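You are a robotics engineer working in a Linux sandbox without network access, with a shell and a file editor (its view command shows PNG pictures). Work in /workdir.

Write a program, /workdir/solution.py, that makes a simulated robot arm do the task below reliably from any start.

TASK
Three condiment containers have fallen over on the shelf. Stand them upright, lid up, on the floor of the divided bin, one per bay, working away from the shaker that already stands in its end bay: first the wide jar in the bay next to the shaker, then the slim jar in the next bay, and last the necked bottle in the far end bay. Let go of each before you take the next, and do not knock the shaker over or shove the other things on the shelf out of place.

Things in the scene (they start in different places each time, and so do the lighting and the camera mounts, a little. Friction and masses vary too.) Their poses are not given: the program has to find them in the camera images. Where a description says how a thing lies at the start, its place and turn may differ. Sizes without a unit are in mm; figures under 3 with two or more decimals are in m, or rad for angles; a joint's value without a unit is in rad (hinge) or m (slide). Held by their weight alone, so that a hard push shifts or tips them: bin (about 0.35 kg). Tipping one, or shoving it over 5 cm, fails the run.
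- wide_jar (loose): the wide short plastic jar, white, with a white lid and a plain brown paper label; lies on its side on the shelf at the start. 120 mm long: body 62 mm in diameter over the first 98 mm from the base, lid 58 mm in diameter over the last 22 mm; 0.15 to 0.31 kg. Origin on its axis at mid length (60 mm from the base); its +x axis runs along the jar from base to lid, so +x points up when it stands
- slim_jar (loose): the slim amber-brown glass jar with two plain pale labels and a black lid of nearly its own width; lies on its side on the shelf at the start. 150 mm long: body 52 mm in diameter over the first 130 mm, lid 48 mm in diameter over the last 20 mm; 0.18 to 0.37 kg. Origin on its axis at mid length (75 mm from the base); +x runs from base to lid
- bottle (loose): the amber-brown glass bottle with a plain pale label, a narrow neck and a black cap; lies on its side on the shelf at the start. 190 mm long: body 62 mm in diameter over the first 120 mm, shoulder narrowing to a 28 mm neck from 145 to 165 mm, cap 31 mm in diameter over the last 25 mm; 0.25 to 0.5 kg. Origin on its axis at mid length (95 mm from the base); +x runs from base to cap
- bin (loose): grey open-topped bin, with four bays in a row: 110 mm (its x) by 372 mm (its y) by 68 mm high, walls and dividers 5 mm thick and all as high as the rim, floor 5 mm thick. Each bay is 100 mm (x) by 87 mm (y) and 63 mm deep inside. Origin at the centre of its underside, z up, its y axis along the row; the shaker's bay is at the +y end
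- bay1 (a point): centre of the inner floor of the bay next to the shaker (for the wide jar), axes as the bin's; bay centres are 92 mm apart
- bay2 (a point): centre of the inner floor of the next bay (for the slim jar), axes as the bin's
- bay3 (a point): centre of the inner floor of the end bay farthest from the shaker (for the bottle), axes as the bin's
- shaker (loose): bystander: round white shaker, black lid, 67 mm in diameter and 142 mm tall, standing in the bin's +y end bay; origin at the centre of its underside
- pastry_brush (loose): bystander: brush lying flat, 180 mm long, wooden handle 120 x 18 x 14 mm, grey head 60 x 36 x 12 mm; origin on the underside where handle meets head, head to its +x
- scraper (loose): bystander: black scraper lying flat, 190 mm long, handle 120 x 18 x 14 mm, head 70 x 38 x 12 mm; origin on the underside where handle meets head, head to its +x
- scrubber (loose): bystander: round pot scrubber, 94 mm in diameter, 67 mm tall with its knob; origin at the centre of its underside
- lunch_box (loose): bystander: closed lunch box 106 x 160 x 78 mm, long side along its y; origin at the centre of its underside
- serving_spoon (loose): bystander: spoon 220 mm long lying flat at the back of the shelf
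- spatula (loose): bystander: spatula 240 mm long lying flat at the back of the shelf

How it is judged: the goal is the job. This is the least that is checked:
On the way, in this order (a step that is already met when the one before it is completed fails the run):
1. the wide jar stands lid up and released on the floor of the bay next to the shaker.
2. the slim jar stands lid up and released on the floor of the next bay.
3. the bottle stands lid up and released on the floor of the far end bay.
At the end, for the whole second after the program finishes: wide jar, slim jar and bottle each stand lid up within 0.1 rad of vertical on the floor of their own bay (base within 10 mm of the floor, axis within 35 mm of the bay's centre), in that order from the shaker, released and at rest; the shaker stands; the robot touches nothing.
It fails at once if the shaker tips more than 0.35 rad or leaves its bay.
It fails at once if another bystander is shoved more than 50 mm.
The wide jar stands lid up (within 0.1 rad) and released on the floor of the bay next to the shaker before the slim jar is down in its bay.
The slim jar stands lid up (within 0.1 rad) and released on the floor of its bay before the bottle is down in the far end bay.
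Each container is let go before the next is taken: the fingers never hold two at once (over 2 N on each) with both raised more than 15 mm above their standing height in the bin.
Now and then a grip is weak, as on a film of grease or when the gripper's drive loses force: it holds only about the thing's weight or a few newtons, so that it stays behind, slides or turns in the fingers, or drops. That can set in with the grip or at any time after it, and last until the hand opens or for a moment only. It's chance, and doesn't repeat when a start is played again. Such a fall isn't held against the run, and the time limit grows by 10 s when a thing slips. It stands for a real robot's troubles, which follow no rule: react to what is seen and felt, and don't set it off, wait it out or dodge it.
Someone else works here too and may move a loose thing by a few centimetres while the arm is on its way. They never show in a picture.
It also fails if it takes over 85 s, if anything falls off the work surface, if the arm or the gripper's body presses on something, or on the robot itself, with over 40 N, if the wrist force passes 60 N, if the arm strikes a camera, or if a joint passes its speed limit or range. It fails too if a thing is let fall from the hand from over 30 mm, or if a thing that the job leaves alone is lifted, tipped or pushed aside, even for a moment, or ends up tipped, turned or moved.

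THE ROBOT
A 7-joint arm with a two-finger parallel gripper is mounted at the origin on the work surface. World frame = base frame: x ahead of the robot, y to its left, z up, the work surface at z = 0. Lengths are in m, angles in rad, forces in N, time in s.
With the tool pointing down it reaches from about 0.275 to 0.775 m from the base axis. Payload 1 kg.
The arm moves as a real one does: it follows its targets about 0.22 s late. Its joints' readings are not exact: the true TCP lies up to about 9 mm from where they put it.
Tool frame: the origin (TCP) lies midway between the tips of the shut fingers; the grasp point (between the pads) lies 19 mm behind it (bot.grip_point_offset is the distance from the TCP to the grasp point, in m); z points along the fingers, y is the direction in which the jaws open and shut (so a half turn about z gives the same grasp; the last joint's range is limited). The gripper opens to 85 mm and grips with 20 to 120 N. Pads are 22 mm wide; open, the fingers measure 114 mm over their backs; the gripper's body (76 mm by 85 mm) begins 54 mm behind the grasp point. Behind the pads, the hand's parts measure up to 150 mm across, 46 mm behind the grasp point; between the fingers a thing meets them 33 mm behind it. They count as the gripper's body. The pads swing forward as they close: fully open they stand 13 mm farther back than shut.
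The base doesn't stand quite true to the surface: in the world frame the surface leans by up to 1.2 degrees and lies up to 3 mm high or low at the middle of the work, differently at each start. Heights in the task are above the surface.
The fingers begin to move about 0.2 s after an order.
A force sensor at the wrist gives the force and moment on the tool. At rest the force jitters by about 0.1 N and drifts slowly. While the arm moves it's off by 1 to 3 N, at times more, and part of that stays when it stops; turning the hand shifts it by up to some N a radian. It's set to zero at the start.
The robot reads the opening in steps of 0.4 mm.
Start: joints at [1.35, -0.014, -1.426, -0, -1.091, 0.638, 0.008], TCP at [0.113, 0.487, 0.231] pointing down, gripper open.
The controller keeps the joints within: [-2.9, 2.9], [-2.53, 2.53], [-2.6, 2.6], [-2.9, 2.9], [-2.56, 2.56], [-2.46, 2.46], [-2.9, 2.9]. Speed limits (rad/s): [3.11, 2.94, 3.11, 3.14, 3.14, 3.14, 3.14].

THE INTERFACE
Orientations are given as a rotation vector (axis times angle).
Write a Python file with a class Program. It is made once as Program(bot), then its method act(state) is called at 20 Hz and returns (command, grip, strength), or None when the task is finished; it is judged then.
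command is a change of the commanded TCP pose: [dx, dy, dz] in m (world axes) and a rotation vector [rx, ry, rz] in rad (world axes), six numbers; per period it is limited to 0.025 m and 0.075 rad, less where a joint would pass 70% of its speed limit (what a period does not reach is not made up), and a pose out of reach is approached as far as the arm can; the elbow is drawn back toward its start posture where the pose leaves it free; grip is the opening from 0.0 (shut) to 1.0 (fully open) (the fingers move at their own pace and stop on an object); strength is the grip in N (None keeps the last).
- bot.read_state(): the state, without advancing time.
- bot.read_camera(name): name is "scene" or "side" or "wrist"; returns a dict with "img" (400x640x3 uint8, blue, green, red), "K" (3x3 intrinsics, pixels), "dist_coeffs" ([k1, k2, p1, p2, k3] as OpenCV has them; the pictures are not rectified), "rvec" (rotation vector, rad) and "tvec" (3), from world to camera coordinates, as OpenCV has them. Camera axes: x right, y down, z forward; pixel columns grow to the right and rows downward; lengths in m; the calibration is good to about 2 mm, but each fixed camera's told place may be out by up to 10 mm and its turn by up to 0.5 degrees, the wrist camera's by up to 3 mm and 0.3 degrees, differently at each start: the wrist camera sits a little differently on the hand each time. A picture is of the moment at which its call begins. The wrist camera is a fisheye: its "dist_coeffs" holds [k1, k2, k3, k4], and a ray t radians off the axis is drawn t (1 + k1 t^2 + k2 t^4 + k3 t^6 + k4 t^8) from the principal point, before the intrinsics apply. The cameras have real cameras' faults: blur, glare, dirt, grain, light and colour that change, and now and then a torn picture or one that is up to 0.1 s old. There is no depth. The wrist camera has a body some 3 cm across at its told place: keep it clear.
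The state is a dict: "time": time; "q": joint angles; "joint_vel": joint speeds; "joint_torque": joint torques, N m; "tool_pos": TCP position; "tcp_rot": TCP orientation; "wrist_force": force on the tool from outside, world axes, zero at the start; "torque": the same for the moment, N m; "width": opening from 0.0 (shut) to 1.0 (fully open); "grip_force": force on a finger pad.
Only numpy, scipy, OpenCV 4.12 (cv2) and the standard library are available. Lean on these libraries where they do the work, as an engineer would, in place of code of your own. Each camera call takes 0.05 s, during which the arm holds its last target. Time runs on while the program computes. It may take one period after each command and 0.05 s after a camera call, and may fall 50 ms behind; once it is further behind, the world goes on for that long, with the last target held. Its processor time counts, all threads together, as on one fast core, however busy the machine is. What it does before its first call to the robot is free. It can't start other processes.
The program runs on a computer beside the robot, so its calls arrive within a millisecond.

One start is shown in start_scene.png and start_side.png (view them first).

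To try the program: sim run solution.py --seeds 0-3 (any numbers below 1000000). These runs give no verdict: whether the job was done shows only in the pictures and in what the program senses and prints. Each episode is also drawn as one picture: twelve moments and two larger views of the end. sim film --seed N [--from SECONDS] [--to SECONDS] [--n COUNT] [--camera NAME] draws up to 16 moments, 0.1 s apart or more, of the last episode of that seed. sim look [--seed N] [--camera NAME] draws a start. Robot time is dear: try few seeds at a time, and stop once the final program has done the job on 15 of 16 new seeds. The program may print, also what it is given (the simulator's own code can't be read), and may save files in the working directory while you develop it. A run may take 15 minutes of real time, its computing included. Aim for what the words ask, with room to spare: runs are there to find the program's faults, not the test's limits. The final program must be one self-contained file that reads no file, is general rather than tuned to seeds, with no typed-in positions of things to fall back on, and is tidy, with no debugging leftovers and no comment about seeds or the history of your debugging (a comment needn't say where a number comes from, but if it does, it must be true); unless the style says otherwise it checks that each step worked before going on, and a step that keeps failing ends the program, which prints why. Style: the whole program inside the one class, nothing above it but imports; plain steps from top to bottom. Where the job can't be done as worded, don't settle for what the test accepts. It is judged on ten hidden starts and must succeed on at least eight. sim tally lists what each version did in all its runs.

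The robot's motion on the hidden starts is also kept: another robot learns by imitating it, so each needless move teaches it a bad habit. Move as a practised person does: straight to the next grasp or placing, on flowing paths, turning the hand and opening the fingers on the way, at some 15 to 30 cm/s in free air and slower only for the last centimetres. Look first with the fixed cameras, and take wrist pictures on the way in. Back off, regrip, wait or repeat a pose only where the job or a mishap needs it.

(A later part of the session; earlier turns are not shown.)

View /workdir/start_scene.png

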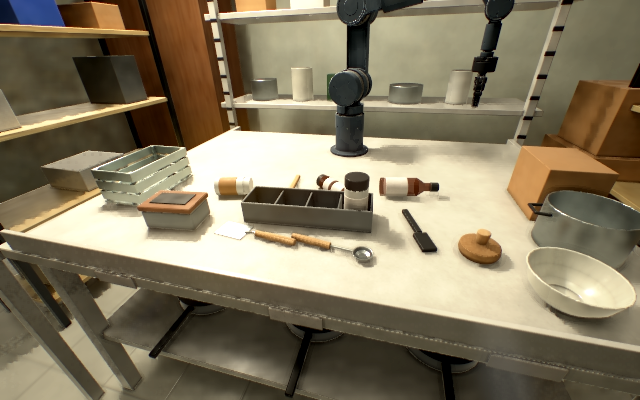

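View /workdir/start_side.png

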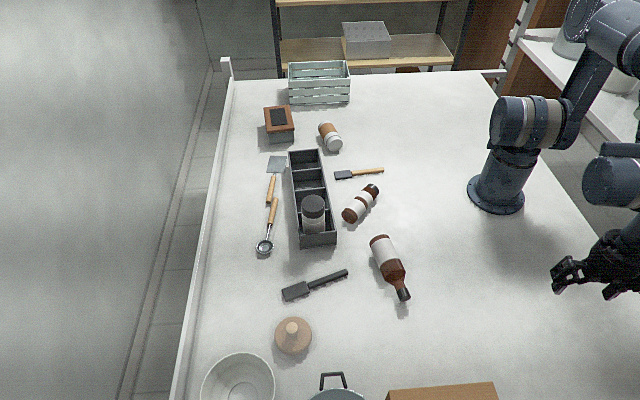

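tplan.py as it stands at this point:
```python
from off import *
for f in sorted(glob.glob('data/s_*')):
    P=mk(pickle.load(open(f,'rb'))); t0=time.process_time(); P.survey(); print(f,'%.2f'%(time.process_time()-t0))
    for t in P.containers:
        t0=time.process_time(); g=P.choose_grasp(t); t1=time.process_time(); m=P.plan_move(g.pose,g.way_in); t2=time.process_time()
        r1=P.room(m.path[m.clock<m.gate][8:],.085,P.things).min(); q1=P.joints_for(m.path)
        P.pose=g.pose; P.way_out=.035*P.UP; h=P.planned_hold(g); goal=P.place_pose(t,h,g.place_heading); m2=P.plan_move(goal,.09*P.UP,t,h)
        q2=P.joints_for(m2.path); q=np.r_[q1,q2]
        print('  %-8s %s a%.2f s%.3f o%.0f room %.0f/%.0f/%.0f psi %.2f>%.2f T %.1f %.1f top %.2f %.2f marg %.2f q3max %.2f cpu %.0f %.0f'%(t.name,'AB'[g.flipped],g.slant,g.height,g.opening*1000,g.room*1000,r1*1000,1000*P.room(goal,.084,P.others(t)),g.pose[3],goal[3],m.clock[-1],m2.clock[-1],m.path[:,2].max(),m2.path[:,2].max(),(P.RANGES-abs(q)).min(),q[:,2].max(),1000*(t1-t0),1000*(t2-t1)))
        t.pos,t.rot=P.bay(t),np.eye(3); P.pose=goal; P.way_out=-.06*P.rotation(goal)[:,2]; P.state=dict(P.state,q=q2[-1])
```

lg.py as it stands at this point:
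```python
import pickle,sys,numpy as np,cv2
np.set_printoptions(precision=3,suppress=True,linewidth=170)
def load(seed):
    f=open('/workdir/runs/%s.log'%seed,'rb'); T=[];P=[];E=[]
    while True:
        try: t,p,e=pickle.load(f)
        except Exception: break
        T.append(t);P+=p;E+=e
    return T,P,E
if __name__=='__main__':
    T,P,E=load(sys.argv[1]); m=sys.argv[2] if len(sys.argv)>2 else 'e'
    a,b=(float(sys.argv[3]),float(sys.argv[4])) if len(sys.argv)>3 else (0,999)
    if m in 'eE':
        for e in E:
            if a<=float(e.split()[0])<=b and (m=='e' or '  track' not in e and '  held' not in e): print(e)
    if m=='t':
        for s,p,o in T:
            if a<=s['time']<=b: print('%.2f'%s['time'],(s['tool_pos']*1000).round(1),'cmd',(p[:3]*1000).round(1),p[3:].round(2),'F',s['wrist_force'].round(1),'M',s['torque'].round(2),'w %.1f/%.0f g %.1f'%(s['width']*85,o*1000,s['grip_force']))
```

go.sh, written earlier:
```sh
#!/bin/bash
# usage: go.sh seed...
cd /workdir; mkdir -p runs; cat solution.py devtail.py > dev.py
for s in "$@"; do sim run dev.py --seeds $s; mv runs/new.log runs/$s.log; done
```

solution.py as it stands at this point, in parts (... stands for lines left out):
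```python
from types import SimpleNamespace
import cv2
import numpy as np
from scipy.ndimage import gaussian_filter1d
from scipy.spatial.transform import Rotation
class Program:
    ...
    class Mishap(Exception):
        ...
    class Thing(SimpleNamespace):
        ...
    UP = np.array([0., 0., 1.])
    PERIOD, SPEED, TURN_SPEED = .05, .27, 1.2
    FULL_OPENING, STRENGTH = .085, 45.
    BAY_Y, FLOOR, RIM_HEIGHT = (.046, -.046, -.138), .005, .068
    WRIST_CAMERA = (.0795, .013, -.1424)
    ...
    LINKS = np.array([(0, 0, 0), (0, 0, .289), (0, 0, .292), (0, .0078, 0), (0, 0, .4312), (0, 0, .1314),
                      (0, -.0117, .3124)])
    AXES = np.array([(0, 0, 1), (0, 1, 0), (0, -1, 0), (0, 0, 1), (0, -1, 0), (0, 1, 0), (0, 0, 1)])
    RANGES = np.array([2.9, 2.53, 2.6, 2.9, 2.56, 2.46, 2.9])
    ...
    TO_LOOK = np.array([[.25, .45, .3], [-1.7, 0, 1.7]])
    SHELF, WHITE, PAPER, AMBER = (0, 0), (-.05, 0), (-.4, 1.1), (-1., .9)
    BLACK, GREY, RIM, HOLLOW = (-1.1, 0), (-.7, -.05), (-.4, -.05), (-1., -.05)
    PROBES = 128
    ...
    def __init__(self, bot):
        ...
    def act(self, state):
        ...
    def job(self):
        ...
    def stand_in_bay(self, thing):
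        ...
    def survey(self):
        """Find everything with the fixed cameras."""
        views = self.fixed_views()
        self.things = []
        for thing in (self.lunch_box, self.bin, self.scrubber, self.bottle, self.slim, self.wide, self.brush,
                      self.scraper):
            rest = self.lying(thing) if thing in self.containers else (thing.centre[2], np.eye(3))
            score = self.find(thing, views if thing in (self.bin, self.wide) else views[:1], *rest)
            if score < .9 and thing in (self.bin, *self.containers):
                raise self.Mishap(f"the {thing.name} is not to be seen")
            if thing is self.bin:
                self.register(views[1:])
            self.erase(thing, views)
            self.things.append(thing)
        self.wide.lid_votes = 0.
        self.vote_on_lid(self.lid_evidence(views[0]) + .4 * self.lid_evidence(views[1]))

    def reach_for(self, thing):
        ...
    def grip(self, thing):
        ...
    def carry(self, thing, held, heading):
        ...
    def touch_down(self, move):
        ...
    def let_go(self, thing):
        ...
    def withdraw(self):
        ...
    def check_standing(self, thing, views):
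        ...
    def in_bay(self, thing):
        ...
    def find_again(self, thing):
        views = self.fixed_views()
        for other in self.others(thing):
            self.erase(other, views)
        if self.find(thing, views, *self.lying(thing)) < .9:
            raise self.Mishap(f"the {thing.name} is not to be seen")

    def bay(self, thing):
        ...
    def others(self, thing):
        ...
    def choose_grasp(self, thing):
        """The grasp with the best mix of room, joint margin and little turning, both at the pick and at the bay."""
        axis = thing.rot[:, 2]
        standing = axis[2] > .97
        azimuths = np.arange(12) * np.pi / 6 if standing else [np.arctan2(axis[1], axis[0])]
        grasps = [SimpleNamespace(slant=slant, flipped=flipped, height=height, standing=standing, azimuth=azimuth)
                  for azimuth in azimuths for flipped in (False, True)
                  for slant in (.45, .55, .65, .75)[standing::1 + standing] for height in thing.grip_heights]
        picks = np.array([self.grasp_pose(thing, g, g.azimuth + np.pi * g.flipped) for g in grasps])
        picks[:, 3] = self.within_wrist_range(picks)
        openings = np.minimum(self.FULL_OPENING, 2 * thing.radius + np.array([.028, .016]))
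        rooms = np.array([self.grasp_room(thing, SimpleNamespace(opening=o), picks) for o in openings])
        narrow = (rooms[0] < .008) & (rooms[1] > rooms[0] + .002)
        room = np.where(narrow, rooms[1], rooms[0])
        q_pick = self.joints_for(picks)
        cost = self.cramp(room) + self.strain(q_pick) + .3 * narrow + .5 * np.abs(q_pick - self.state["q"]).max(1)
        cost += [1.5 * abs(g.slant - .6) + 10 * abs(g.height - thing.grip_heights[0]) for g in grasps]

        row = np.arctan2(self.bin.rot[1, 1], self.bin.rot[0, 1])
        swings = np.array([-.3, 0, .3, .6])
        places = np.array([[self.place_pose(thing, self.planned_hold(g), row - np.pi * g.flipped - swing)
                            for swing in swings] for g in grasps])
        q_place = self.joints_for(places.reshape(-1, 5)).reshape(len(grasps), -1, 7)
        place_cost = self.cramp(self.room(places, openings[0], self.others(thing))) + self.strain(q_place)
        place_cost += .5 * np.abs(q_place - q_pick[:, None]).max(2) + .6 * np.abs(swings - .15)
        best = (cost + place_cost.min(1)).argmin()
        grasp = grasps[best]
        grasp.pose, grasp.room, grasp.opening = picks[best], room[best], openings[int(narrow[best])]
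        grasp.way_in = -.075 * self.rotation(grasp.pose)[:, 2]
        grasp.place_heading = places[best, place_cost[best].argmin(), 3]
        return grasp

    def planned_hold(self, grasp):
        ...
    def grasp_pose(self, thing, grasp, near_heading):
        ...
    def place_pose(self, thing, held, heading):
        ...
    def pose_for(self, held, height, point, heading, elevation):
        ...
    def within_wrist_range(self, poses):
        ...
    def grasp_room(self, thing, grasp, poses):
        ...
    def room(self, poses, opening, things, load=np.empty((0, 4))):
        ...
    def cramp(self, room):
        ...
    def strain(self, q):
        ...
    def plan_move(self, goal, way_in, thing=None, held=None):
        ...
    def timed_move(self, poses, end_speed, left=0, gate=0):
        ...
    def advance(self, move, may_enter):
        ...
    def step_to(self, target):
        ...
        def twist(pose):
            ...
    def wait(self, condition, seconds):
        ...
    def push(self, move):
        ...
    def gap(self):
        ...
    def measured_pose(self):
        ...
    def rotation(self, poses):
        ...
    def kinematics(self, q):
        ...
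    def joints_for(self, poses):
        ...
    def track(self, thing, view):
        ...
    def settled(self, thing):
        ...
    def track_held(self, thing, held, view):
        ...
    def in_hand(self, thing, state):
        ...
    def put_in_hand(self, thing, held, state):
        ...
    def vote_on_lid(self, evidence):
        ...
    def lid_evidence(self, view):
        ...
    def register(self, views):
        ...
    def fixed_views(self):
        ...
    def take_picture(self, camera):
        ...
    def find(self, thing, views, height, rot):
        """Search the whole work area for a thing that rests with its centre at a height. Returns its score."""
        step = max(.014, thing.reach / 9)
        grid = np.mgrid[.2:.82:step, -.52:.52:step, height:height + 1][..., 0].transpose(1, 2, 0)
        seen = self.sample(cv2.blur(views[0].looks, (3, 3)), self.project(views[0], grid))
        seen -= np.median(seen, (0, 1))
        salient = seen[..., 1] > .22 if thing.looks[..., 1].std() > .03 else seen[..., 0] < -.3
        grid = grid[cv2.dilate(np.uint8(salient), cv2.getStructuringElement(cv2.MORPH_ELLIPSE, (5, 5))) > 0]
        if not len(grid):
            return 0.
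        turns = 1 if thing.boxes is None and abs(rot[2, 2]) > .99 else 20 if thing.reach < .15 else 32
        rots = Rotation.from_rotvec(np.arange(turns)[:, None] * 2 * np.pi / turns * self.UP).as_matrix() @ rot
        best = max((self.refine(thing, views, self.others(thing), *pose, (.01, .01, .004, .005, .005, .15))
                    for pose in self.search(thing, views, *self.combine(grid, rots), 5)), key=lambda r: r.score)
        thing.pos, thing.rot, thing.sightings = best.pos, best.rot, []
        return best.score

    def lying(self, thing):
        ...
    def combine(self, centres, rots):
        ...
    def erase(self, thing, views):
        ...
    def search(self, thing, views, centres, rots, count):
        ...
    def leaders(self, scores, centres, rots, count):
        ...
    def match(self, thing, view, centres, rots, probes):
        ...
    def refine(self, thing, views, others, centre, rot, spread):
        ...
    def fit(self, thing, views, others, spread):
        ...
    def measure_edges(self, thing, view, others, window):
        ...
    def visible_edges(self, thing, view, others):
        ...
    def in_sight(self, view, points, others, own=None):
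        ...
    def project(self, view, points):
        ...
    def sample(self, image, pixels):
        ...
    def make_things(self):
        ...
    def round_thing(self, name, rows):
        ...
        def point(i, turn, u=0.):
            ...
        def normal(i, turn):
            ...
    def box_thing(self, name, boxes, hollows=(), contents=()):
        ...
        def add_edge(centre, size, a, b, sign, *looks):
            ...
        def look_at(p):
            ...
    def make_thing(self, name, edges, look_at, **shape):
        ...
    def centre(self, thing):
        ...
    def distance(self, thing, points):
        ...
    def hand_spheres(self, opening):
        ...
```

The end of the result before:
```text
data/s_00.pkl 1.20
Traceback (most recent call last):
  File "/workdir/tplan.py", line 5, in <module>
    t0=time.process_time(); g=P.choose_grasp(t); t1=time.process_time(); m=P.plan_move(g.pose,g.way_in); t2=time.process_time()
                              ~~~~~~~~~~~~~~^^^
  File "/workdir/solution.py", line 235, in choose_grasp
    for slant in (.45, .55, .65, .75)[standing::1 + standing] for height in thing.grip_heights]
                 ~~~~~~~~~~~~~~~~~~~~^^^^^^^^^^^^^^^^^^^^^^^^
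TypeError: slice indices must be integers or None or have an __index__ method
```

```bash
cd /workdir; sed -i 's/standing = axis\[2\] > .97/standing = bool(axis[2] > .97)/; s/for slant in (.45, .55, .65, .75)\[standing::1 + standing\] for height/for slant in ((.6, .75) if standing else (.45, .55, .65, .75)) for height/' solution.py; export OMP_NUM_THREADS=1 OPENBLAS_NUM_THREADS=1; python3 tplan.py
```

```text
data/s_00.pkl 1.09
  wide jar A a0.45 s0.091 o85 room 21/43/17 psi 0.79>1.47 T 4.9 3.5 top 0.23 0.20 marg 0.79 q3max -1.03 cpu 21 12
  slim jar A a0.55 s0.100 o80 room 35/21/26 psi 1.48>1.47 T 3.2 3.2 top 0.11 0.21 marg 0.82 q3max -0.89 cpu 27 14
  bottle   A a0.65 s0.104 o85 room 33/18/30 psi 1.22>1.17 T 3.9 3.8 top 0.19 0.20 marg 0.83 q3max -0.56 cpu 26 14
data/s_01.pkl 1.09
  wide jar A a0.55 s0.091 o85 room 41/38/17 psi 0.82>1.33 T 3.2 3.6 top 0.23 0.25 marg 0.80 q3max -0.56 cpu 19 11
  slim jar A a0.55 s0.100 o80 room 35/21/26 psi 2.16>1.63 T 3.4 3.4 top 0.11 0.20 marg 0.42 q3max -0.98 cpu 34 13
  bottle   A a0.55 s0.104 o85 room 41/23/30 psi 1.96>1.63 T 3.4 3.2 top 0.19 0.21 marg 0.52 q3max -0.79 cpu 27 13
data/s_02.pkl 0.76
  wide jar A a0.65 s0.086 o85 room 14/41/12 psi 1.68>1.49 T 3.8 3.2 top 0.23 0.19 marg 0.89 q3max -1.07 cpu 27 12
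  slim jar B a0.55 s0.100 o80 room 35/19/15 psi 0.45>-1.65 T 3.4 4.0 top 0.11 0.20 marg 0.89 q3max -0.64 cpu 24 13
  bottle   A a0.65 s0.104 o85 room 33/11/30 psi 1.17>1.19 T 4.5 3.6 top 0.23 0.19 marg 0.60 q3max -0.44 cpu 31 14
data/s_03.pkl 0.70
  wide jar B a0.45 s0.091 o85 room 40/44/17 psi 1.07>-2.21 T 3.1 5.0 top 0.23 0.19 marg 0.41 q3max -1.24 cpu 21 12
  slim jar B a0.55 s0.100 o80 room 35/22/15 psi -1.43>-1.61 T 3.4 3.2 top 0.11 0.19 marg 0.70 q3max -0.77 cpu 35 21
  bottle   B a0.65 s0.104 o85 room 26/22/19 psi -1.52>-1.61 T 3.4 3.2 top 0.19 0.19 marg 0.77 q3max -0.56 cpu 31 16
data/s_04.pkl 1.43
  wide jar A a0.65 s0.086 o85 room 34/39/12 psi -1.28>1.27 T 3.9 4.5 top 0.23 0.26 marg 0.92 q3max -1.06 cpu 21 15
  slim jar B a0.55 s0.100 o80 room 34/19/15 psi 1.48>-1.57 T 2.6 4.8 top 0.12 0.19 marg 0.70 q3max -0.78 cpu 27 14
  bottle   B a0.55 s0.104 o85 room 42/23/14 psi -0.93>-1.87 T 3.2 3.4 top 0.13 0.21 marg 0.47 q3max -0.69 cpu 27 14
data/s_05.pkl 0.98
  wide jar B a0.55 s0.091 o85 room 19/25/17 psi -1.02>-2.21 T 3.7 3.7 top 0.23 0.19 marg 0.69 q3max -1.24 cpu 38 22
  slim jar A a0.65 s0.100 o80 room 35/21/26 psi -1.66>1.23 T 2.7 4.5 top 0.12 0.19 marg 0.82 q3max -1.26 cpu 52 25
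  bottle   A a0.55 s0.104 o85 room 41/22/30 psi 1.16>1.53 T 3.2 3.2 top 0.13 0.20 marg 0.85 q3max -0.75 cpu 47 24
data/s_06.pkl 1.12
  wide jar B a0.65 s0.086 o85 room 40/39/12 psi 0.24>-1.48 T 5.0 3.9 top 0.23 0.18 marg 0.30 q3max -1.05 cpu 20 12
  slim jar B a0.55 s0.100 o80 room 35/19/14 psi 0.65>-1.78 T 4.2 4.4 top 0.19 0.19 marg 0.27 q3max -1.05 cpu 27 14
  bottle   B a0.55 s0.104 o85 room 41/23/30 psi -1.11>-1.48 T 3.4 3.2 top 0.19 0.21 marg 0.63 q3max -0.86 cpu 28 15
data/s_07.pkl 1.13
  wide jar B a0.65 s0.086 o85 room 30/37/12 psi 0.63>-1.59 T 4.2 4.2 top 0.23 0.18 marg 0.30 q3max -1.01 cpu 20 15
  slim jar B a0.55 s0.100 o80 room 35/19/15 psi -1.13>-1.59 T 3.4 3.4 top 0.19 0.19 marg 0.85 q3max -0.97 cpu 51 25
  bottle   B a0.55 s0.104 o85 room 42/23/30 psi -1.91>-1.59 T 3.2 3.4 top 0.13 0.21 marg 1.01 q3max -0.80 cpu 51 26
data/s_08.pkl 1.50
  wide jar A a0.65 s0.086 o85 room 16/0/12 psi 1.96>1.62 T 3.1 3.7 top 0.25 0.25 marg 0.79 q3max -1.16 cpu 23 11
  slim jar B a0.55 s0.100 o80 room 35/19/15 psi -0.49>-1.52 T 3.7 3.5 top 0.11 0.20 marg 0.30 q3max -0.92 cpu 48 24
  bottle   B a0.55 s0.104 o85 room 42/23/30 psi -1.57>-1.52 T 3.3 3.2 top 0.19 0.21 marg 0.74 q3max -0.83 cpu 33 15
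data/s_09.pkl 0.65
  wide jar A a0.65 s0.091 o85 room 42/42/17 psi 1.18>1.62 T 4.7 3.4 top 0.23 0.18 marg 0.76 q3max -1.15 cpu 41 24
  slim jar B a0.55 s0.100 o80 room 24/19/15 psi 1.30>-1.52 T 2.5 4.6 top 0.12 0.23 marg 0.62 q3max -0.93 cpu 56 25
  bottle   B a0.65 s0.104 o85 room 20/16/20 psi -1.23>-1.52 T 4.0 4.2 top 0.19 0.27 marg 0.62 q3max -0.83 cpu 52 28
data/s_10.pkl 1.18
  wide jar A a0.65 s0.086 o85 room 22/10/12 psi 2.50>1.50 T 3.2 3.7 top 0.25 0.22 marg 0.88 q3max -1.16 cpu 35 24
  slim jar A a0.65 s0.100 o80 room 34/19/26 psi -1.08>1.20 T 4.4 4.2 top 0.11 0.19 marg 0.88 q3max -0.94 cpu 53 27
  bottle   A a0.55 s0.104 o85 room 42/20/30 psi 2.15>1.50 T 3.2 3.3 top 0.13 0.21 marg 0.54 q3max -0.85 cpu 55 25
Traceback (most recent call last):
  File "/workdir/tplan.py", line 3, in <module>
    P=mk(pickle.load(open(f,'rb'))); t0=time.process_time(); P.survey(); print(f,'%.2f'%(time.process_time()-t0))
                                                             ~~~~~~~~^^
  File "/workdir/solution.py", line 102, in survey
    raise self.Mishap(f"the {thing.name} is not to be seen")
solution.Program.Mishap: the bin is not to be seen
```

```bash
cd /workdir; sed -i 's/        return best.score$/        return best.share/; s/if score < .9 and thing in/if score < .35 and thing in/; s/\*self.lying(thing)) < .9:/*self.lying(thing)) < .4:/' solution.py; ./go.sh 1; python3 lg.py 1
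```

```text
seed 1: ran (29.29 s, 0.94 s of it while the program computed)
  peaks (forces smoothed over 0.04 s; joint_speed as a share of its limit): {'wrist_N': 47.02, 'joint_speed': 0.56}
  printed:
    At 26.9 s: the bottle is not seen standing in its bay.
    Stopped: the bottle is not to be seen.
seed 1 drawn, picture: /workdir/pics/film_34_1.png
1 run
0.00 GRASP wide jar A 0.55 0.091 open 0.085 room 0.041 [0.49  0.328 0.014 0.824 0.55 ] place 1.329 cpu 0.04
0.00 MOVE [0.49  0.328 0.014 0.824 0.55 ] T 3.25 gate 2.097 top 0.231 cpu 0.024
2.19   track wide jar n 1 share 0.651 score 1.49 [438.6 266.   30.6] [0.681 0.732 0.   ] -> [438.6 266.   30.6] ms 16 0.432
2.44   track wide jar n 1 share 0.618 score 1.476 [440.  262.8  29.5] [ 0.666  0.746 -0.   ] -> [498.6 328.4  29.5] ms 12 0.445
2.44 GRASP wide jar B 0.45 0.091 open 0.085 room 0.041 [ 0.443  0.267  0.013  0.842 -0.45 ] place -2.113 cpu 0.036
2.44 MOVE [ 0.443  0.267  0.013  0.842 -0.45 ] T 2.3 gate 1.14 top 0.141 cpu 0.02
2.69   track wide jar n 1 share 0.641 score 1.563 [497.1 327.1  29.2] [-0.675 -0.738  0.001] -> [497.1 327.1  29.2] ms 8 1.237
2.94   track wide jar n 1 share 0.695 score 1.603 [497.2 327.   28.9] [-0.679 -0.734  0.001] -> [497.2 327.   28.9] ms 12 1.237
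3.19   track wide jar n 1 share 0.65 score 1.495 [498.  329.3  30.5] [-0.679 -0.734  0.002] -> [497.1 327.1  29.2] ms 12 1.237
3.44   track wide jar n 1 share 0.543 score 1.317 [498.1 330.5  30.9] [-0.674 -0.739  0.002] -> [498.  329.3  30.5] ms 12 1.237
3.69   track wide jar n 1 share 0.563 score 1.356 [499.4 329.2  34. ] [-0.681 -0.732  0.002] -> [498.1 330.5  30.9] ms 12 0.047
3.94   track wide jar n 1 share 0.566 score 1.286 [499.1 329.5  33.5] [-0.693 -0.721  0.003] -> [438.1 266.1  33.8] ms 8 0.3
3.94 GRASP wide jar A 0.55 0.091 open 0.085 room 0.044 [0.494 0.325 0.018 0.805 0.553] place 1.329 cpu 0.028
3.94 MOVE [0.494 0.325 0.018 0.805 0.553] T 2.25 gate 1.101 top 0.087 cpu 0.02
4.19   track wide jar n 1 share 0.725 score 1.548 [438.  266.9  32.2] [ 0.677  0.736 -0.003] -> [438.  266.9  32.2] ms 8 0.959
4.44   track wide jar n 1 share 0.703 score 1.506 [438.  265.3  35.1] [ 0.669  0.744 -0.004] -> [438.  265.3  35.1] ms 12 1.745
4.69   track wide jar n 3 share 0.558 score 1.183 [438.6 265.1  35.6] [ 0.664  0.748 -0.003] -> [438.  265.3  35.1] ms 52 3.03
4.94   track wide jar n 1 share 0.665 score 1.299 [438.  266.3  33.2] [ 0.675  0.738 -0.003] -> [438.  265.3  35.1] ms 12 2.723
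5.19   track wide jar n 1 share 0.865 score 1.603 [436.9 265.3  32.3] [ 0.671  0.741 -0.002] -> [438.  266.3  33.2] ms 8 2.44
5.44   track wide jar n 1 share 0.793 score 1.458 [435.7 264.7  33.1] [ 0.673  0.74  -0.   ] -> [436.9 265.3  32.3] ms 12 2.906
5.69   track wide jar n 1 share 0.911 score 1.479 [436.  265.4  33.3] [ 0.673  0.739 -0.   ] -> [436.  265.4  33.3] ms 16 3.175
6.44 CLOSE
6.84 GRIPPED 0.06 46.929 [-77.   0.  30.] [ 0.853  0.    -0.523]
6.84 MOVE [ 0.609  0.069  0.08   1.329 -1.021] T 3.6 gate 2.297 top 0.256 cpu 0.026
7.29   held 1 share 0.768 score 0.977 [-78.   -2.2  30.8] [ 0.849 -0.013 -0.528] -> [-77.5  -1.1  30.4] [ 0.851 -0.006 -0.525]
7.54   held 1 share 0.757 score 0.95 [-78.3  -2.4  31.4] [ 0.848 -0.013 -0.53 ] -> [-77.9  -1.8  30.9] [ 0.85  -0.01  -0.527]
7.79   held 1 share 0.726 score 0.922 [-78.2  -3.1  31.8] [ 0.847 -0.008 -0.532] -> [-78.   -2.4  31.3] [ 0.848 -0.009 -0.53 ]
8.04   held 1 share 0.624 score 0.793 [-78.3  -3.6  31.7] [ 0.848 -0.002 -0.53 ] -> [-78.2  -3.   31.5] [ 0.848 -0.005 -0.53 ]
8.29   held 1 share 0.611 score 0.828 [-78.2  -4.5  31.8] [ 0.847  0.005 -0.532] -> [-78.2  -3.7  31.7] [ 0.847 -0.    -0.531]
8.29   track bin n 3 share 0.442 score 0.796 [612.9   3.9  -2.1] [-0.053  0.999 -0.   ] -> [612.9   3.9  -2.1] ms 44 
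8.54   held 1 share 0.586 score 0.76 [-78.1  -5.1  32.1] [ 0.845  0.009 -0.534] -> [-78.1  -4.4  31.9] [ 0.846  0.004 -0.532]
8.54   track bin n 3 share 0.167 score 0.577 [625.8 -60.9  -3.1] [-0.105  0.994 -0.   ] -> [612.9   3.9  -2.1] ms 32 
8.79   held 1 share 0.509 score 0.537 [-77.3  -3.9  33.2] [ 0.839 -0.001 -0.545] -> [-77.7  -4.2  32.5] [ 0.843  0.001 -0.539]
8.79   track bin n 2 share 0.278 score 0.678 [661.2 -17.4  -2.3] [-0.186  0.983 -0.   ] -> [612.9   3.9  -2.1] ms 36 
9.04   held 1 share 0.527 score 0.554 [-77.6  -4.5  34. ] [ 0.836  0.001 -0.548] -> [-77.6  -4.4  33.3] [ 0.839  0.001 -0.543]
9.04   track bin n 3 share 0.0 score 0.239 [578.3 -58.3  -2.1] [ 0.16   0.987 -0.   ] -> [612.9   3.9  -2.1] ms 16 
9.29   held 1 share 0.559 score 0.601 [-77.7  -4.2  34.3] [ 0.834  0.    -0.552] -> [-77.7  -4.3  33.8] [ 0.837  0.001 -0.548]
9.29   track bin n 3 share 0.0 score 0.273 [617.3 -70.9  -2.1] [ 0.093  0.996 -0.   ] -> [612.9   3.9  -2.1] ms 16 
9.54   held 1 share 0.563 score 0.68 [-77.1  -4.1  33.5] [ 0.835  0.001 -0.551] -> [-77.4  -4.2  33.7] [ 0.836  0.001 -0.549]
9.54   track bin n 3 share 0.0 score 0.211 [669.8  31.4  -8.6] [-0.411  0.911 -0.   ] -> [612.9   3.9  -2.1] ms 44 
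9.79   held 1 share 0.517 score 0.597 [-76.8  -4.4  33.9] [ 0.832  0.003 -0.554] -> [-77.1  -4.3  33.8] [ 0.834  0.002 -0.552]
9.79   track bin n 3 share 0.0 score 0.358 [ 6.567e+02 -5.000e-01 -2.100e+00] [-0.439  0.899 -0.   ] -> [612.9   3.9  -2.1] ms 28 
11.04 OPEN [ 0.618  0.064  0.085  1.328 -0.989] [ 0.618  0.063  0.085  1.329 -0.986]
11.39 STAND wide jar off [-1.2 -0.5 -0.6] [-0.018 -0.024  1.   ] shift [ 5. -3.  3.  1. -4.  6.]
11.39 GRASP slim jar A 0.55 0.1 open 0.08 room 0.035 [ 0.427 -0.317  0.01   2.154  0.55 ] place 1.624 cpu 0.044
11.39 MOVE [ 0.427 -0.317  0.01   2.154  0.55 ] T 3.35 gate 2.2 top 0.119 cpu 0.02
12.64   track slim jar n 3 share 0.0 score 0.117 [ 506.8 -297.3   25.6] [-0.867  0.498  0.   ] -> [ 476.3 -392.1   25.6] ms 16 
12.89   track slim jar n 3 share 0.0 score 0.278 [ 416.2 -347.3   25.6] [-0.573  0.819  0.   ] -> [ 476.3 -392.1   25.6] ms 20 
13.14   track slim jar n 3 share 0.0 score 0.324 [ 374.1 -432.8   25.6] [0.128 0.992 0.   ] -> [ 476.3 -392.1   25.6] ms 24 
13.39   track slim jar n 3 share 0.519 score 0.973 [ 478.9 -401.7   24.9] [-0.57   0.822  0.   ] -> [ 478.9 -401.7   24.9] ms 56 
13.64   track slim jar n 1 share 0.663 score 1.392 [ 479.4 -404.7   25.5] [-0.562  0.827  0.001] -> [ 479.4 -404.7   25.5] ms 12 
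13.89   track slim jar n 1 share 0.706 score 1.477 [ 482.  -403.3   27.9] [-0.565  0.825  0.002] -> [ 479.4 -404.7   25.5] ms 12 
14.14   track slim jar n 1 share 0.908 score 1.658 [ 479.6 -400.7   30.5] [-0.554  0.832  0.001] -> [ 482.  -403.3   27.9] ms 12 
14.39   track slim jar n 1 share 0.884 score 1.606 [ 479.2 -399.7   31.7] [-0.553  0.833  0.001] -> [ 479.6 -400.7   30.5] ms 12 
14.99 CLOSE
15.44 GRIPPED 0.05 47.432 [-83.9   0.   34.7] [ 0.852  0.001 -0.524]
15.44 MOVE [ 0.615 -0.028  0.093  1.624 -1.02 ] T 3.35 gate 2.09 top 0.207 cpu 0.026
15.89   held 1 share 0.874 score 1.33 [-83.8  -2.7  35.4] [ 0.841 -0.006 -0.541] -> [-83.9  -1.3  35. ] [ 0.846 -0.003 -0.532]
16.14   held 1 share 0.823 score 1.255 [-83.9  -2.7  35.6] [ 0.841 -0.008 -0.541] -> [-83.9  -2.   35.3] [ 0.844 -0.005 -0.537]
16.39   held 1 share 0.902 score 1.387 [-84.7  -3.2  35.3] [ 0.846 -0.005 -0.533] -> [-84.3  -2.6  35.3] [ 0.845 -0.005 -0.535]
16.64   held 1 share 0.867 score 1.31 [-84.7  -3.2  35.4] [ 0.846 -0.006 -0.533] -> [-84.5  -2.9  35.4] [ 0.845 -0.005 -0.534]
16.89   held 1 share 0.797 score 1.168 [-84.2  -3.3  35.8] [ 0.843 -0.004 -0.538] -> [-84.4  -3.1  35.6] [ 0.844 -0.005 -0.536]
17.14   held 1 share 0.753 score 1.015 [-83.8  -3.2  36.3] [ 0.84  -0.005 -0.543] -> [-84.1  -3.1  35.9] [ 0.842 -0.005 -0.54 ]
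17.14   track bin n 3 share 0.214 score 0.62 [612.   -3.6  -9.8] [-0.021  1.    -0.001] -> [612.9   3.9  -2.1] ms 68 
17.39   held 1 share 0.649 score 0.751 [-83.6  -2.1  36.9] [ 0.838 -0.013 -0.546] -> [-83.8  -2.6  36.4] [ 0.84  -0.009 -0.543]
17.39   track bin n 3 share 0.258 score 0.668 [610.2 -33.   -7.7] [-0.032  0.999 -0.001] -> [612.9   3.9  -2.1] ms 36 
17.64   held 1 share 0.667 score 0.797 [-83.5  -2.   37.1] [ 0.837 -0.013 -0.548] -> [-83.6  -2.3  36.8] [ 0.838 -0.011 -0.545]
17.64   track bin n 3 share 0.356 score 0.584 [606.5 -28.6   2.3] [-0.028  1.     0.001] -> [612.9   3.9  -2.1] ms 36 
17.89   held 1 share 0.789 score 0.864 [-83.3  -1.9  37.5] [ 0.835 -0.014 -0.55 ] -> [-83.5  -2.1  37.2] [ 0.837 -0.013 -0.548]
17.89   track bin n 3 share 0.338 score 0.633 [609.  -40.8  -3.2] [-0.011  1.    -0.001] -> [612.9   3.9  -2.1] ms 44 
18.14   held 1 share 0.761 score 0.785 [-83.2  -0.9  37.6] [ 0.834 -0.021 -0.551] -> [-83.3  -1.5  37.4] [ 0.835 -0.017 -0.549]
18.14   track bin n 3 share 0.587 score 0.72 [608.3   2.3  -4.1] [-0.062  0.998 -0.   ] -> [608.3   2.3  -4.1] ms 56 
19.29 OPEN [ 0.612 -0.028  0.092  1.625 -0.991] [ 0.612 -0.029  0.092  1.624 -0.989]
19.64 STAND slim jar off [ 1.8 -5.1  3.1] [ 0.013 -0.027  1.   ] shift [ 1. -3.  3. -3. -5.  4.]
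19.64 GRASP bottle A 0.55 0.104 open 0.085 room 0.041 [ 0.434 -0.029  0.015  1.951  0.55 ] place 1.633 cpu 0.052
19.64 MOVE [ 0.434 -0.029  0.015  1.951  0.55 ] T 3.35 gate 2.158 top 0.193 cpu 0.028
19.64   track bottle n 3 share 0.84 score 1.197 [ 467.5 -118.1   26.5] [-0.389  0.921 -0.001] -> [ 467.5 -118.1   26.5] ms 56 
19.64   track scraper n 1 share 0.889 score 1.361 [363.4  65.   -0.6] [ 0.02  1.   -0.  ] -> [363.4  65.   -0.6] ms 12 
19.89   track bottle n 3 share 0.836 score 1.191 [ 466.8 -117.9   26. ] [-0.387  0.922  0.   ] -> [ 467.2 -117.7   25.9] ms 52 
19.89   track scraper n 1 share 0.793 score 1.261 [363.2  65.2  -0.7] [ 0.022  1.    -0.   ] -> [363.2  65.2  -0.7] ms 8 
20.14   track bottle n 3 share 0.778 score 1.141 [ 466.6 -117.    25.1] [-0.391  0.921  0.001] -> [ 467.2 -117.7   25.9] ms 48 
20.14   track scraper n 3 share 0.759 score 1.23 [363.3  64.9  -0.7] [ 0.03  1.   -0.  ] -> [363.2  65.2  -0.7] ms 36 
20.39   track bottle n 3 share 0.655 score 1.032 [ 465.4 -115.1   22.7] [-0.394  0.919  0.001] -> [ 466.6 -117.    25.1] ms 60 
20.39   track scraper n 1 share 0.893 score 1.307 [363.3  64.8  -1.1] [ 0.034  0.999 -0.   ] -> [363.3  64.9  -0.7] ms 12 
20.64   track bottle n 3 share 0.459 score 1.024 [ 464.5 -116.2   21.3] [-0.375  0.927  0.001] -> [ 465.4 -115.1   22.7] ms 56 
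20.64   track scraper n 3 share 0.794 score 1.204 [362.2  65.4  -2.2] [ 0.031  1.    -0.   ] -> [363.3  64.8  -1.1] ms 44 
20.89   track bottle n 3 share 0.568 score 1.022 [ 462.9 -118.4   16.7] [-0.377  0.926 -0.   ] -> [ 464.5 -116.2   21.3] ms 60 
20.89   track scraper n 3 share 0.649 score 1.069 [362.8  64.8  -2.4] [ 0.039  0.999 -0.   ] -> [362.8  64.8  -2.4] ms 36 
21.14   track bottle n 1 share 0.571 score 1.274 [ 466.5 -121.7   18.1] [-0.384  0.923  0.   ] -> [ 462.9 -118.4   16.7] ms 12 
21.14   track scraper n 3 share 0.757 score 1.179 [362.8  63.5  -2.7] [0.03 1.   0.  ] -> [362.8  64.8  -2.4] ms 44 
21.39   track bottle n 1 share 0.66 score 1.456 [ 469.1 -123.4   25.2] [-0.372  0.928  0.001] -> [ 466.5 -121.7   18.1] ms 16 
21.39   track scraper n 1 share 0.811 score 1.284 [364.   62.3  -2.8] [0.033 0.999 0.   ] -> [362.8  63.5  -2.7] ms 12 
21.64   track bottle n 1 share 0.639 score 1.43 [ 472.5 -122.9   31.3] [-0.376  0.927  0.   ] -> [ 469.1 -123.4   25.2] ms 12 
21.64   track scraper n 1 share 0.857 score 1.457 [366.   62.4  -2.3] [0.03 1.   0.  ] -> [364.   62.3  -2.8] ms 8 
21.89   track bottle n 1 share 0.68 score 1.425 [ 473.  -122.7   33.2] [-0.374  0.928 -0.002] -> [ 472.5 -122.9   31.3] ms 16 
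21.89   track scraper n 1 share 0.694 score 1.301 [368.   63.7  -1. ] [0.034 0.999 0.   ] -> [366.   62.4  -2.3] ms 8 
22.14   track bottle n 1 share 0.751 score 1.508 [ 473.8 -122.5   34.5] [-0.375  0.927 -0.007] -> [ 473.  -122.7   33.2] ms 12 
22.14   track scraper n 1 share 0.595 score 1.315 [368.7  64.5  -2.2] [ 0.039  0.999 -0.   ] -> [368.   63.7  -1. ] ms 8 
22.39   track bottle n 1 share 0.796 score 1.534 [ 474.5 -122.6   35.1] [-0.376  0.926 -0.008] -> [ 473.8 -122.5   34.5] ms 16 
22.39   track scraper n 1 share 0.658 score 1.399 [369.8  65.1  -0.5] [ 0.041  0.999 -0.   ] -> [368.7  64.5  -2.2] ms 12 
22.64   track bottle n 1 share 0.792 score 1.551 [ 474.8 -122.4   35.4] [-0.379  0.925 -0.009] -> [ 474.5 -122.6   35.1] ms 20 
22.64   track scraper n 1 share 0.658 score 1.381 [3.70e+02 6.51e+01 2.00e-01] [ 0.038  0.999 -0.   ] -> [369.8  65.1  -0.5] ms 12 
23.39 CLOSE
23.79 GRIPPED 0.06 46.896 [-88.4   0.   36.7] [ 0.853  0.    -0.522]
23.79 MOVE [ 0.616 -0.121  0.095  1.633 -1.022] T 3.2 gate 1.929 top 0.21 cpu 0.015
24.19   held 1 share 0.746 score 1.164 [-86.9  -2.1  38.4] [ 0.838 -0.009 -0.546] -> [-87.6  -1.1  37.5] [ 0.846 -0.004 -0.534]
24.19   track bin n 3 share 0.683 score 1.117 [613.4 -28.6   4.4] [-0.059  0.998  0.001] -> [613.4 -28.6   4.4] ms 68 
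24.44   held 1 share 0.616 score 0.976 [-79.5  -3.7  45.9] [ 0.848 -0.015 -0.53 ] -> [-83.6  -2.4  41.7] [ 0.847 -0.01  -0.532]
24.69   held 1 share 0.748 score 1.101 [-85.2  -2.8  40.6] [ 0.826 -0.005 -0.564] -> [-84.4  -2.6  41.2] [ 0.836 -0.007 -0.548]
24.69   track bin n 3 share 0.278 score 0.539 [6.145e+02 3.000e+00 5.000e-01] [-0.026  1.    -0.001] -> [613.4 -28.6   4.4] ms 76 
24.94   held 1 share 0.509 score 1.027 [-80.3  -8.1  51.6] [ 0.823  0.007 -0.568] -> [-82.3  -5.3  46.4] [ 0.83  -0.    -0.558]
24.94   track bin n 3 share 0.399 score 0.41 [608.   34.4   3.4] [-0.056  0.998 -0.001] -> [613.4 -28.6   4.4] ms 76 
25.19   held 1 share 0.744 score 1.082 [-84.4  -4.   41.6] [ 0.82   0.003 -0.572] -> [-83.4  -4.6  44. ] [ 0.825  0.001 -0.565]
25.19   track bin n 3 share 0.331 score 0.444 [628.7   2.   -5.3] [-0.059  0.998  0.001] -> [613.4 -28.6   4.4] ms 64 
25.44   held 1 share 0.631 score 0.901 [-85.1  -3.5  40.9] [ 0.826 -0.001 -0.564] -> [-84.2  -4.1  42.4] [ 0.825 -0.    -0.565]
25.44   track bin n 3 share 0.261 score 0.593 [611.4 -66.7   1.1] [-0.018  1.     0.   ] -> [613.4 -28.6   4.4] ms 68 
25.69   held 1 share 0.537 score 0.811 [-79.6  -3.4  39.6] [ 0.794  0.023 -0.608] -> [-81.9  -3.8  41. ] [ 0.81   0.012 -0.586]
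25.69   track bin n 3 share 0.26 score 0.499 [609.8  -8.    4.8] [-0.054  0.999 -0.   ] -> [613.4 -28.6   4.4] ms 56 
25.94   held 1 share 0.615 score 0.817 [-85.2  -2.2  40.1] [ 0.826 -0.007 -0.564] -> [-83.5  -3.   40.6] [ 0.818  0.002 -0.575]
25.94   track bin n 3 share 0.148 score 0.482 [671.1 -32.1   8.3] [-0.423  0.906  0.   ] -> [613.4 -28.6   4.4] ms 68 
26.19   held 1 share 0.587 score 0.802 [-85.7  -1.9  39.8] [ 0.829 -0.01  -0.559] -> [-84.6  -2.5  40.2] [ 0.824 -0.004 -0.567]
26.19   track bin n 3 share 0.432 score 0.637 [607.3   2.4  -2.6] [-0.053  0.999 -0.001] -> [613.4 -28.6   4.4] ms 64 
26.54 OPEN [ 0.623 -0.149  0.157  1.641 -0.972] [ 0.623 -0.151  0.156  1.633 -0.968]
26.89 STAND bottle off [ 3.3  3.8 55.8] [0.036 0.03  0.999] shift [  3.  -2.   1.  -3. -14.  10.]
26.89 OPEN [ 0.624 -0.15   0.157  1.635 -0.973] [ 0.623 -0.151  0.156  1.633 -0.968]
```

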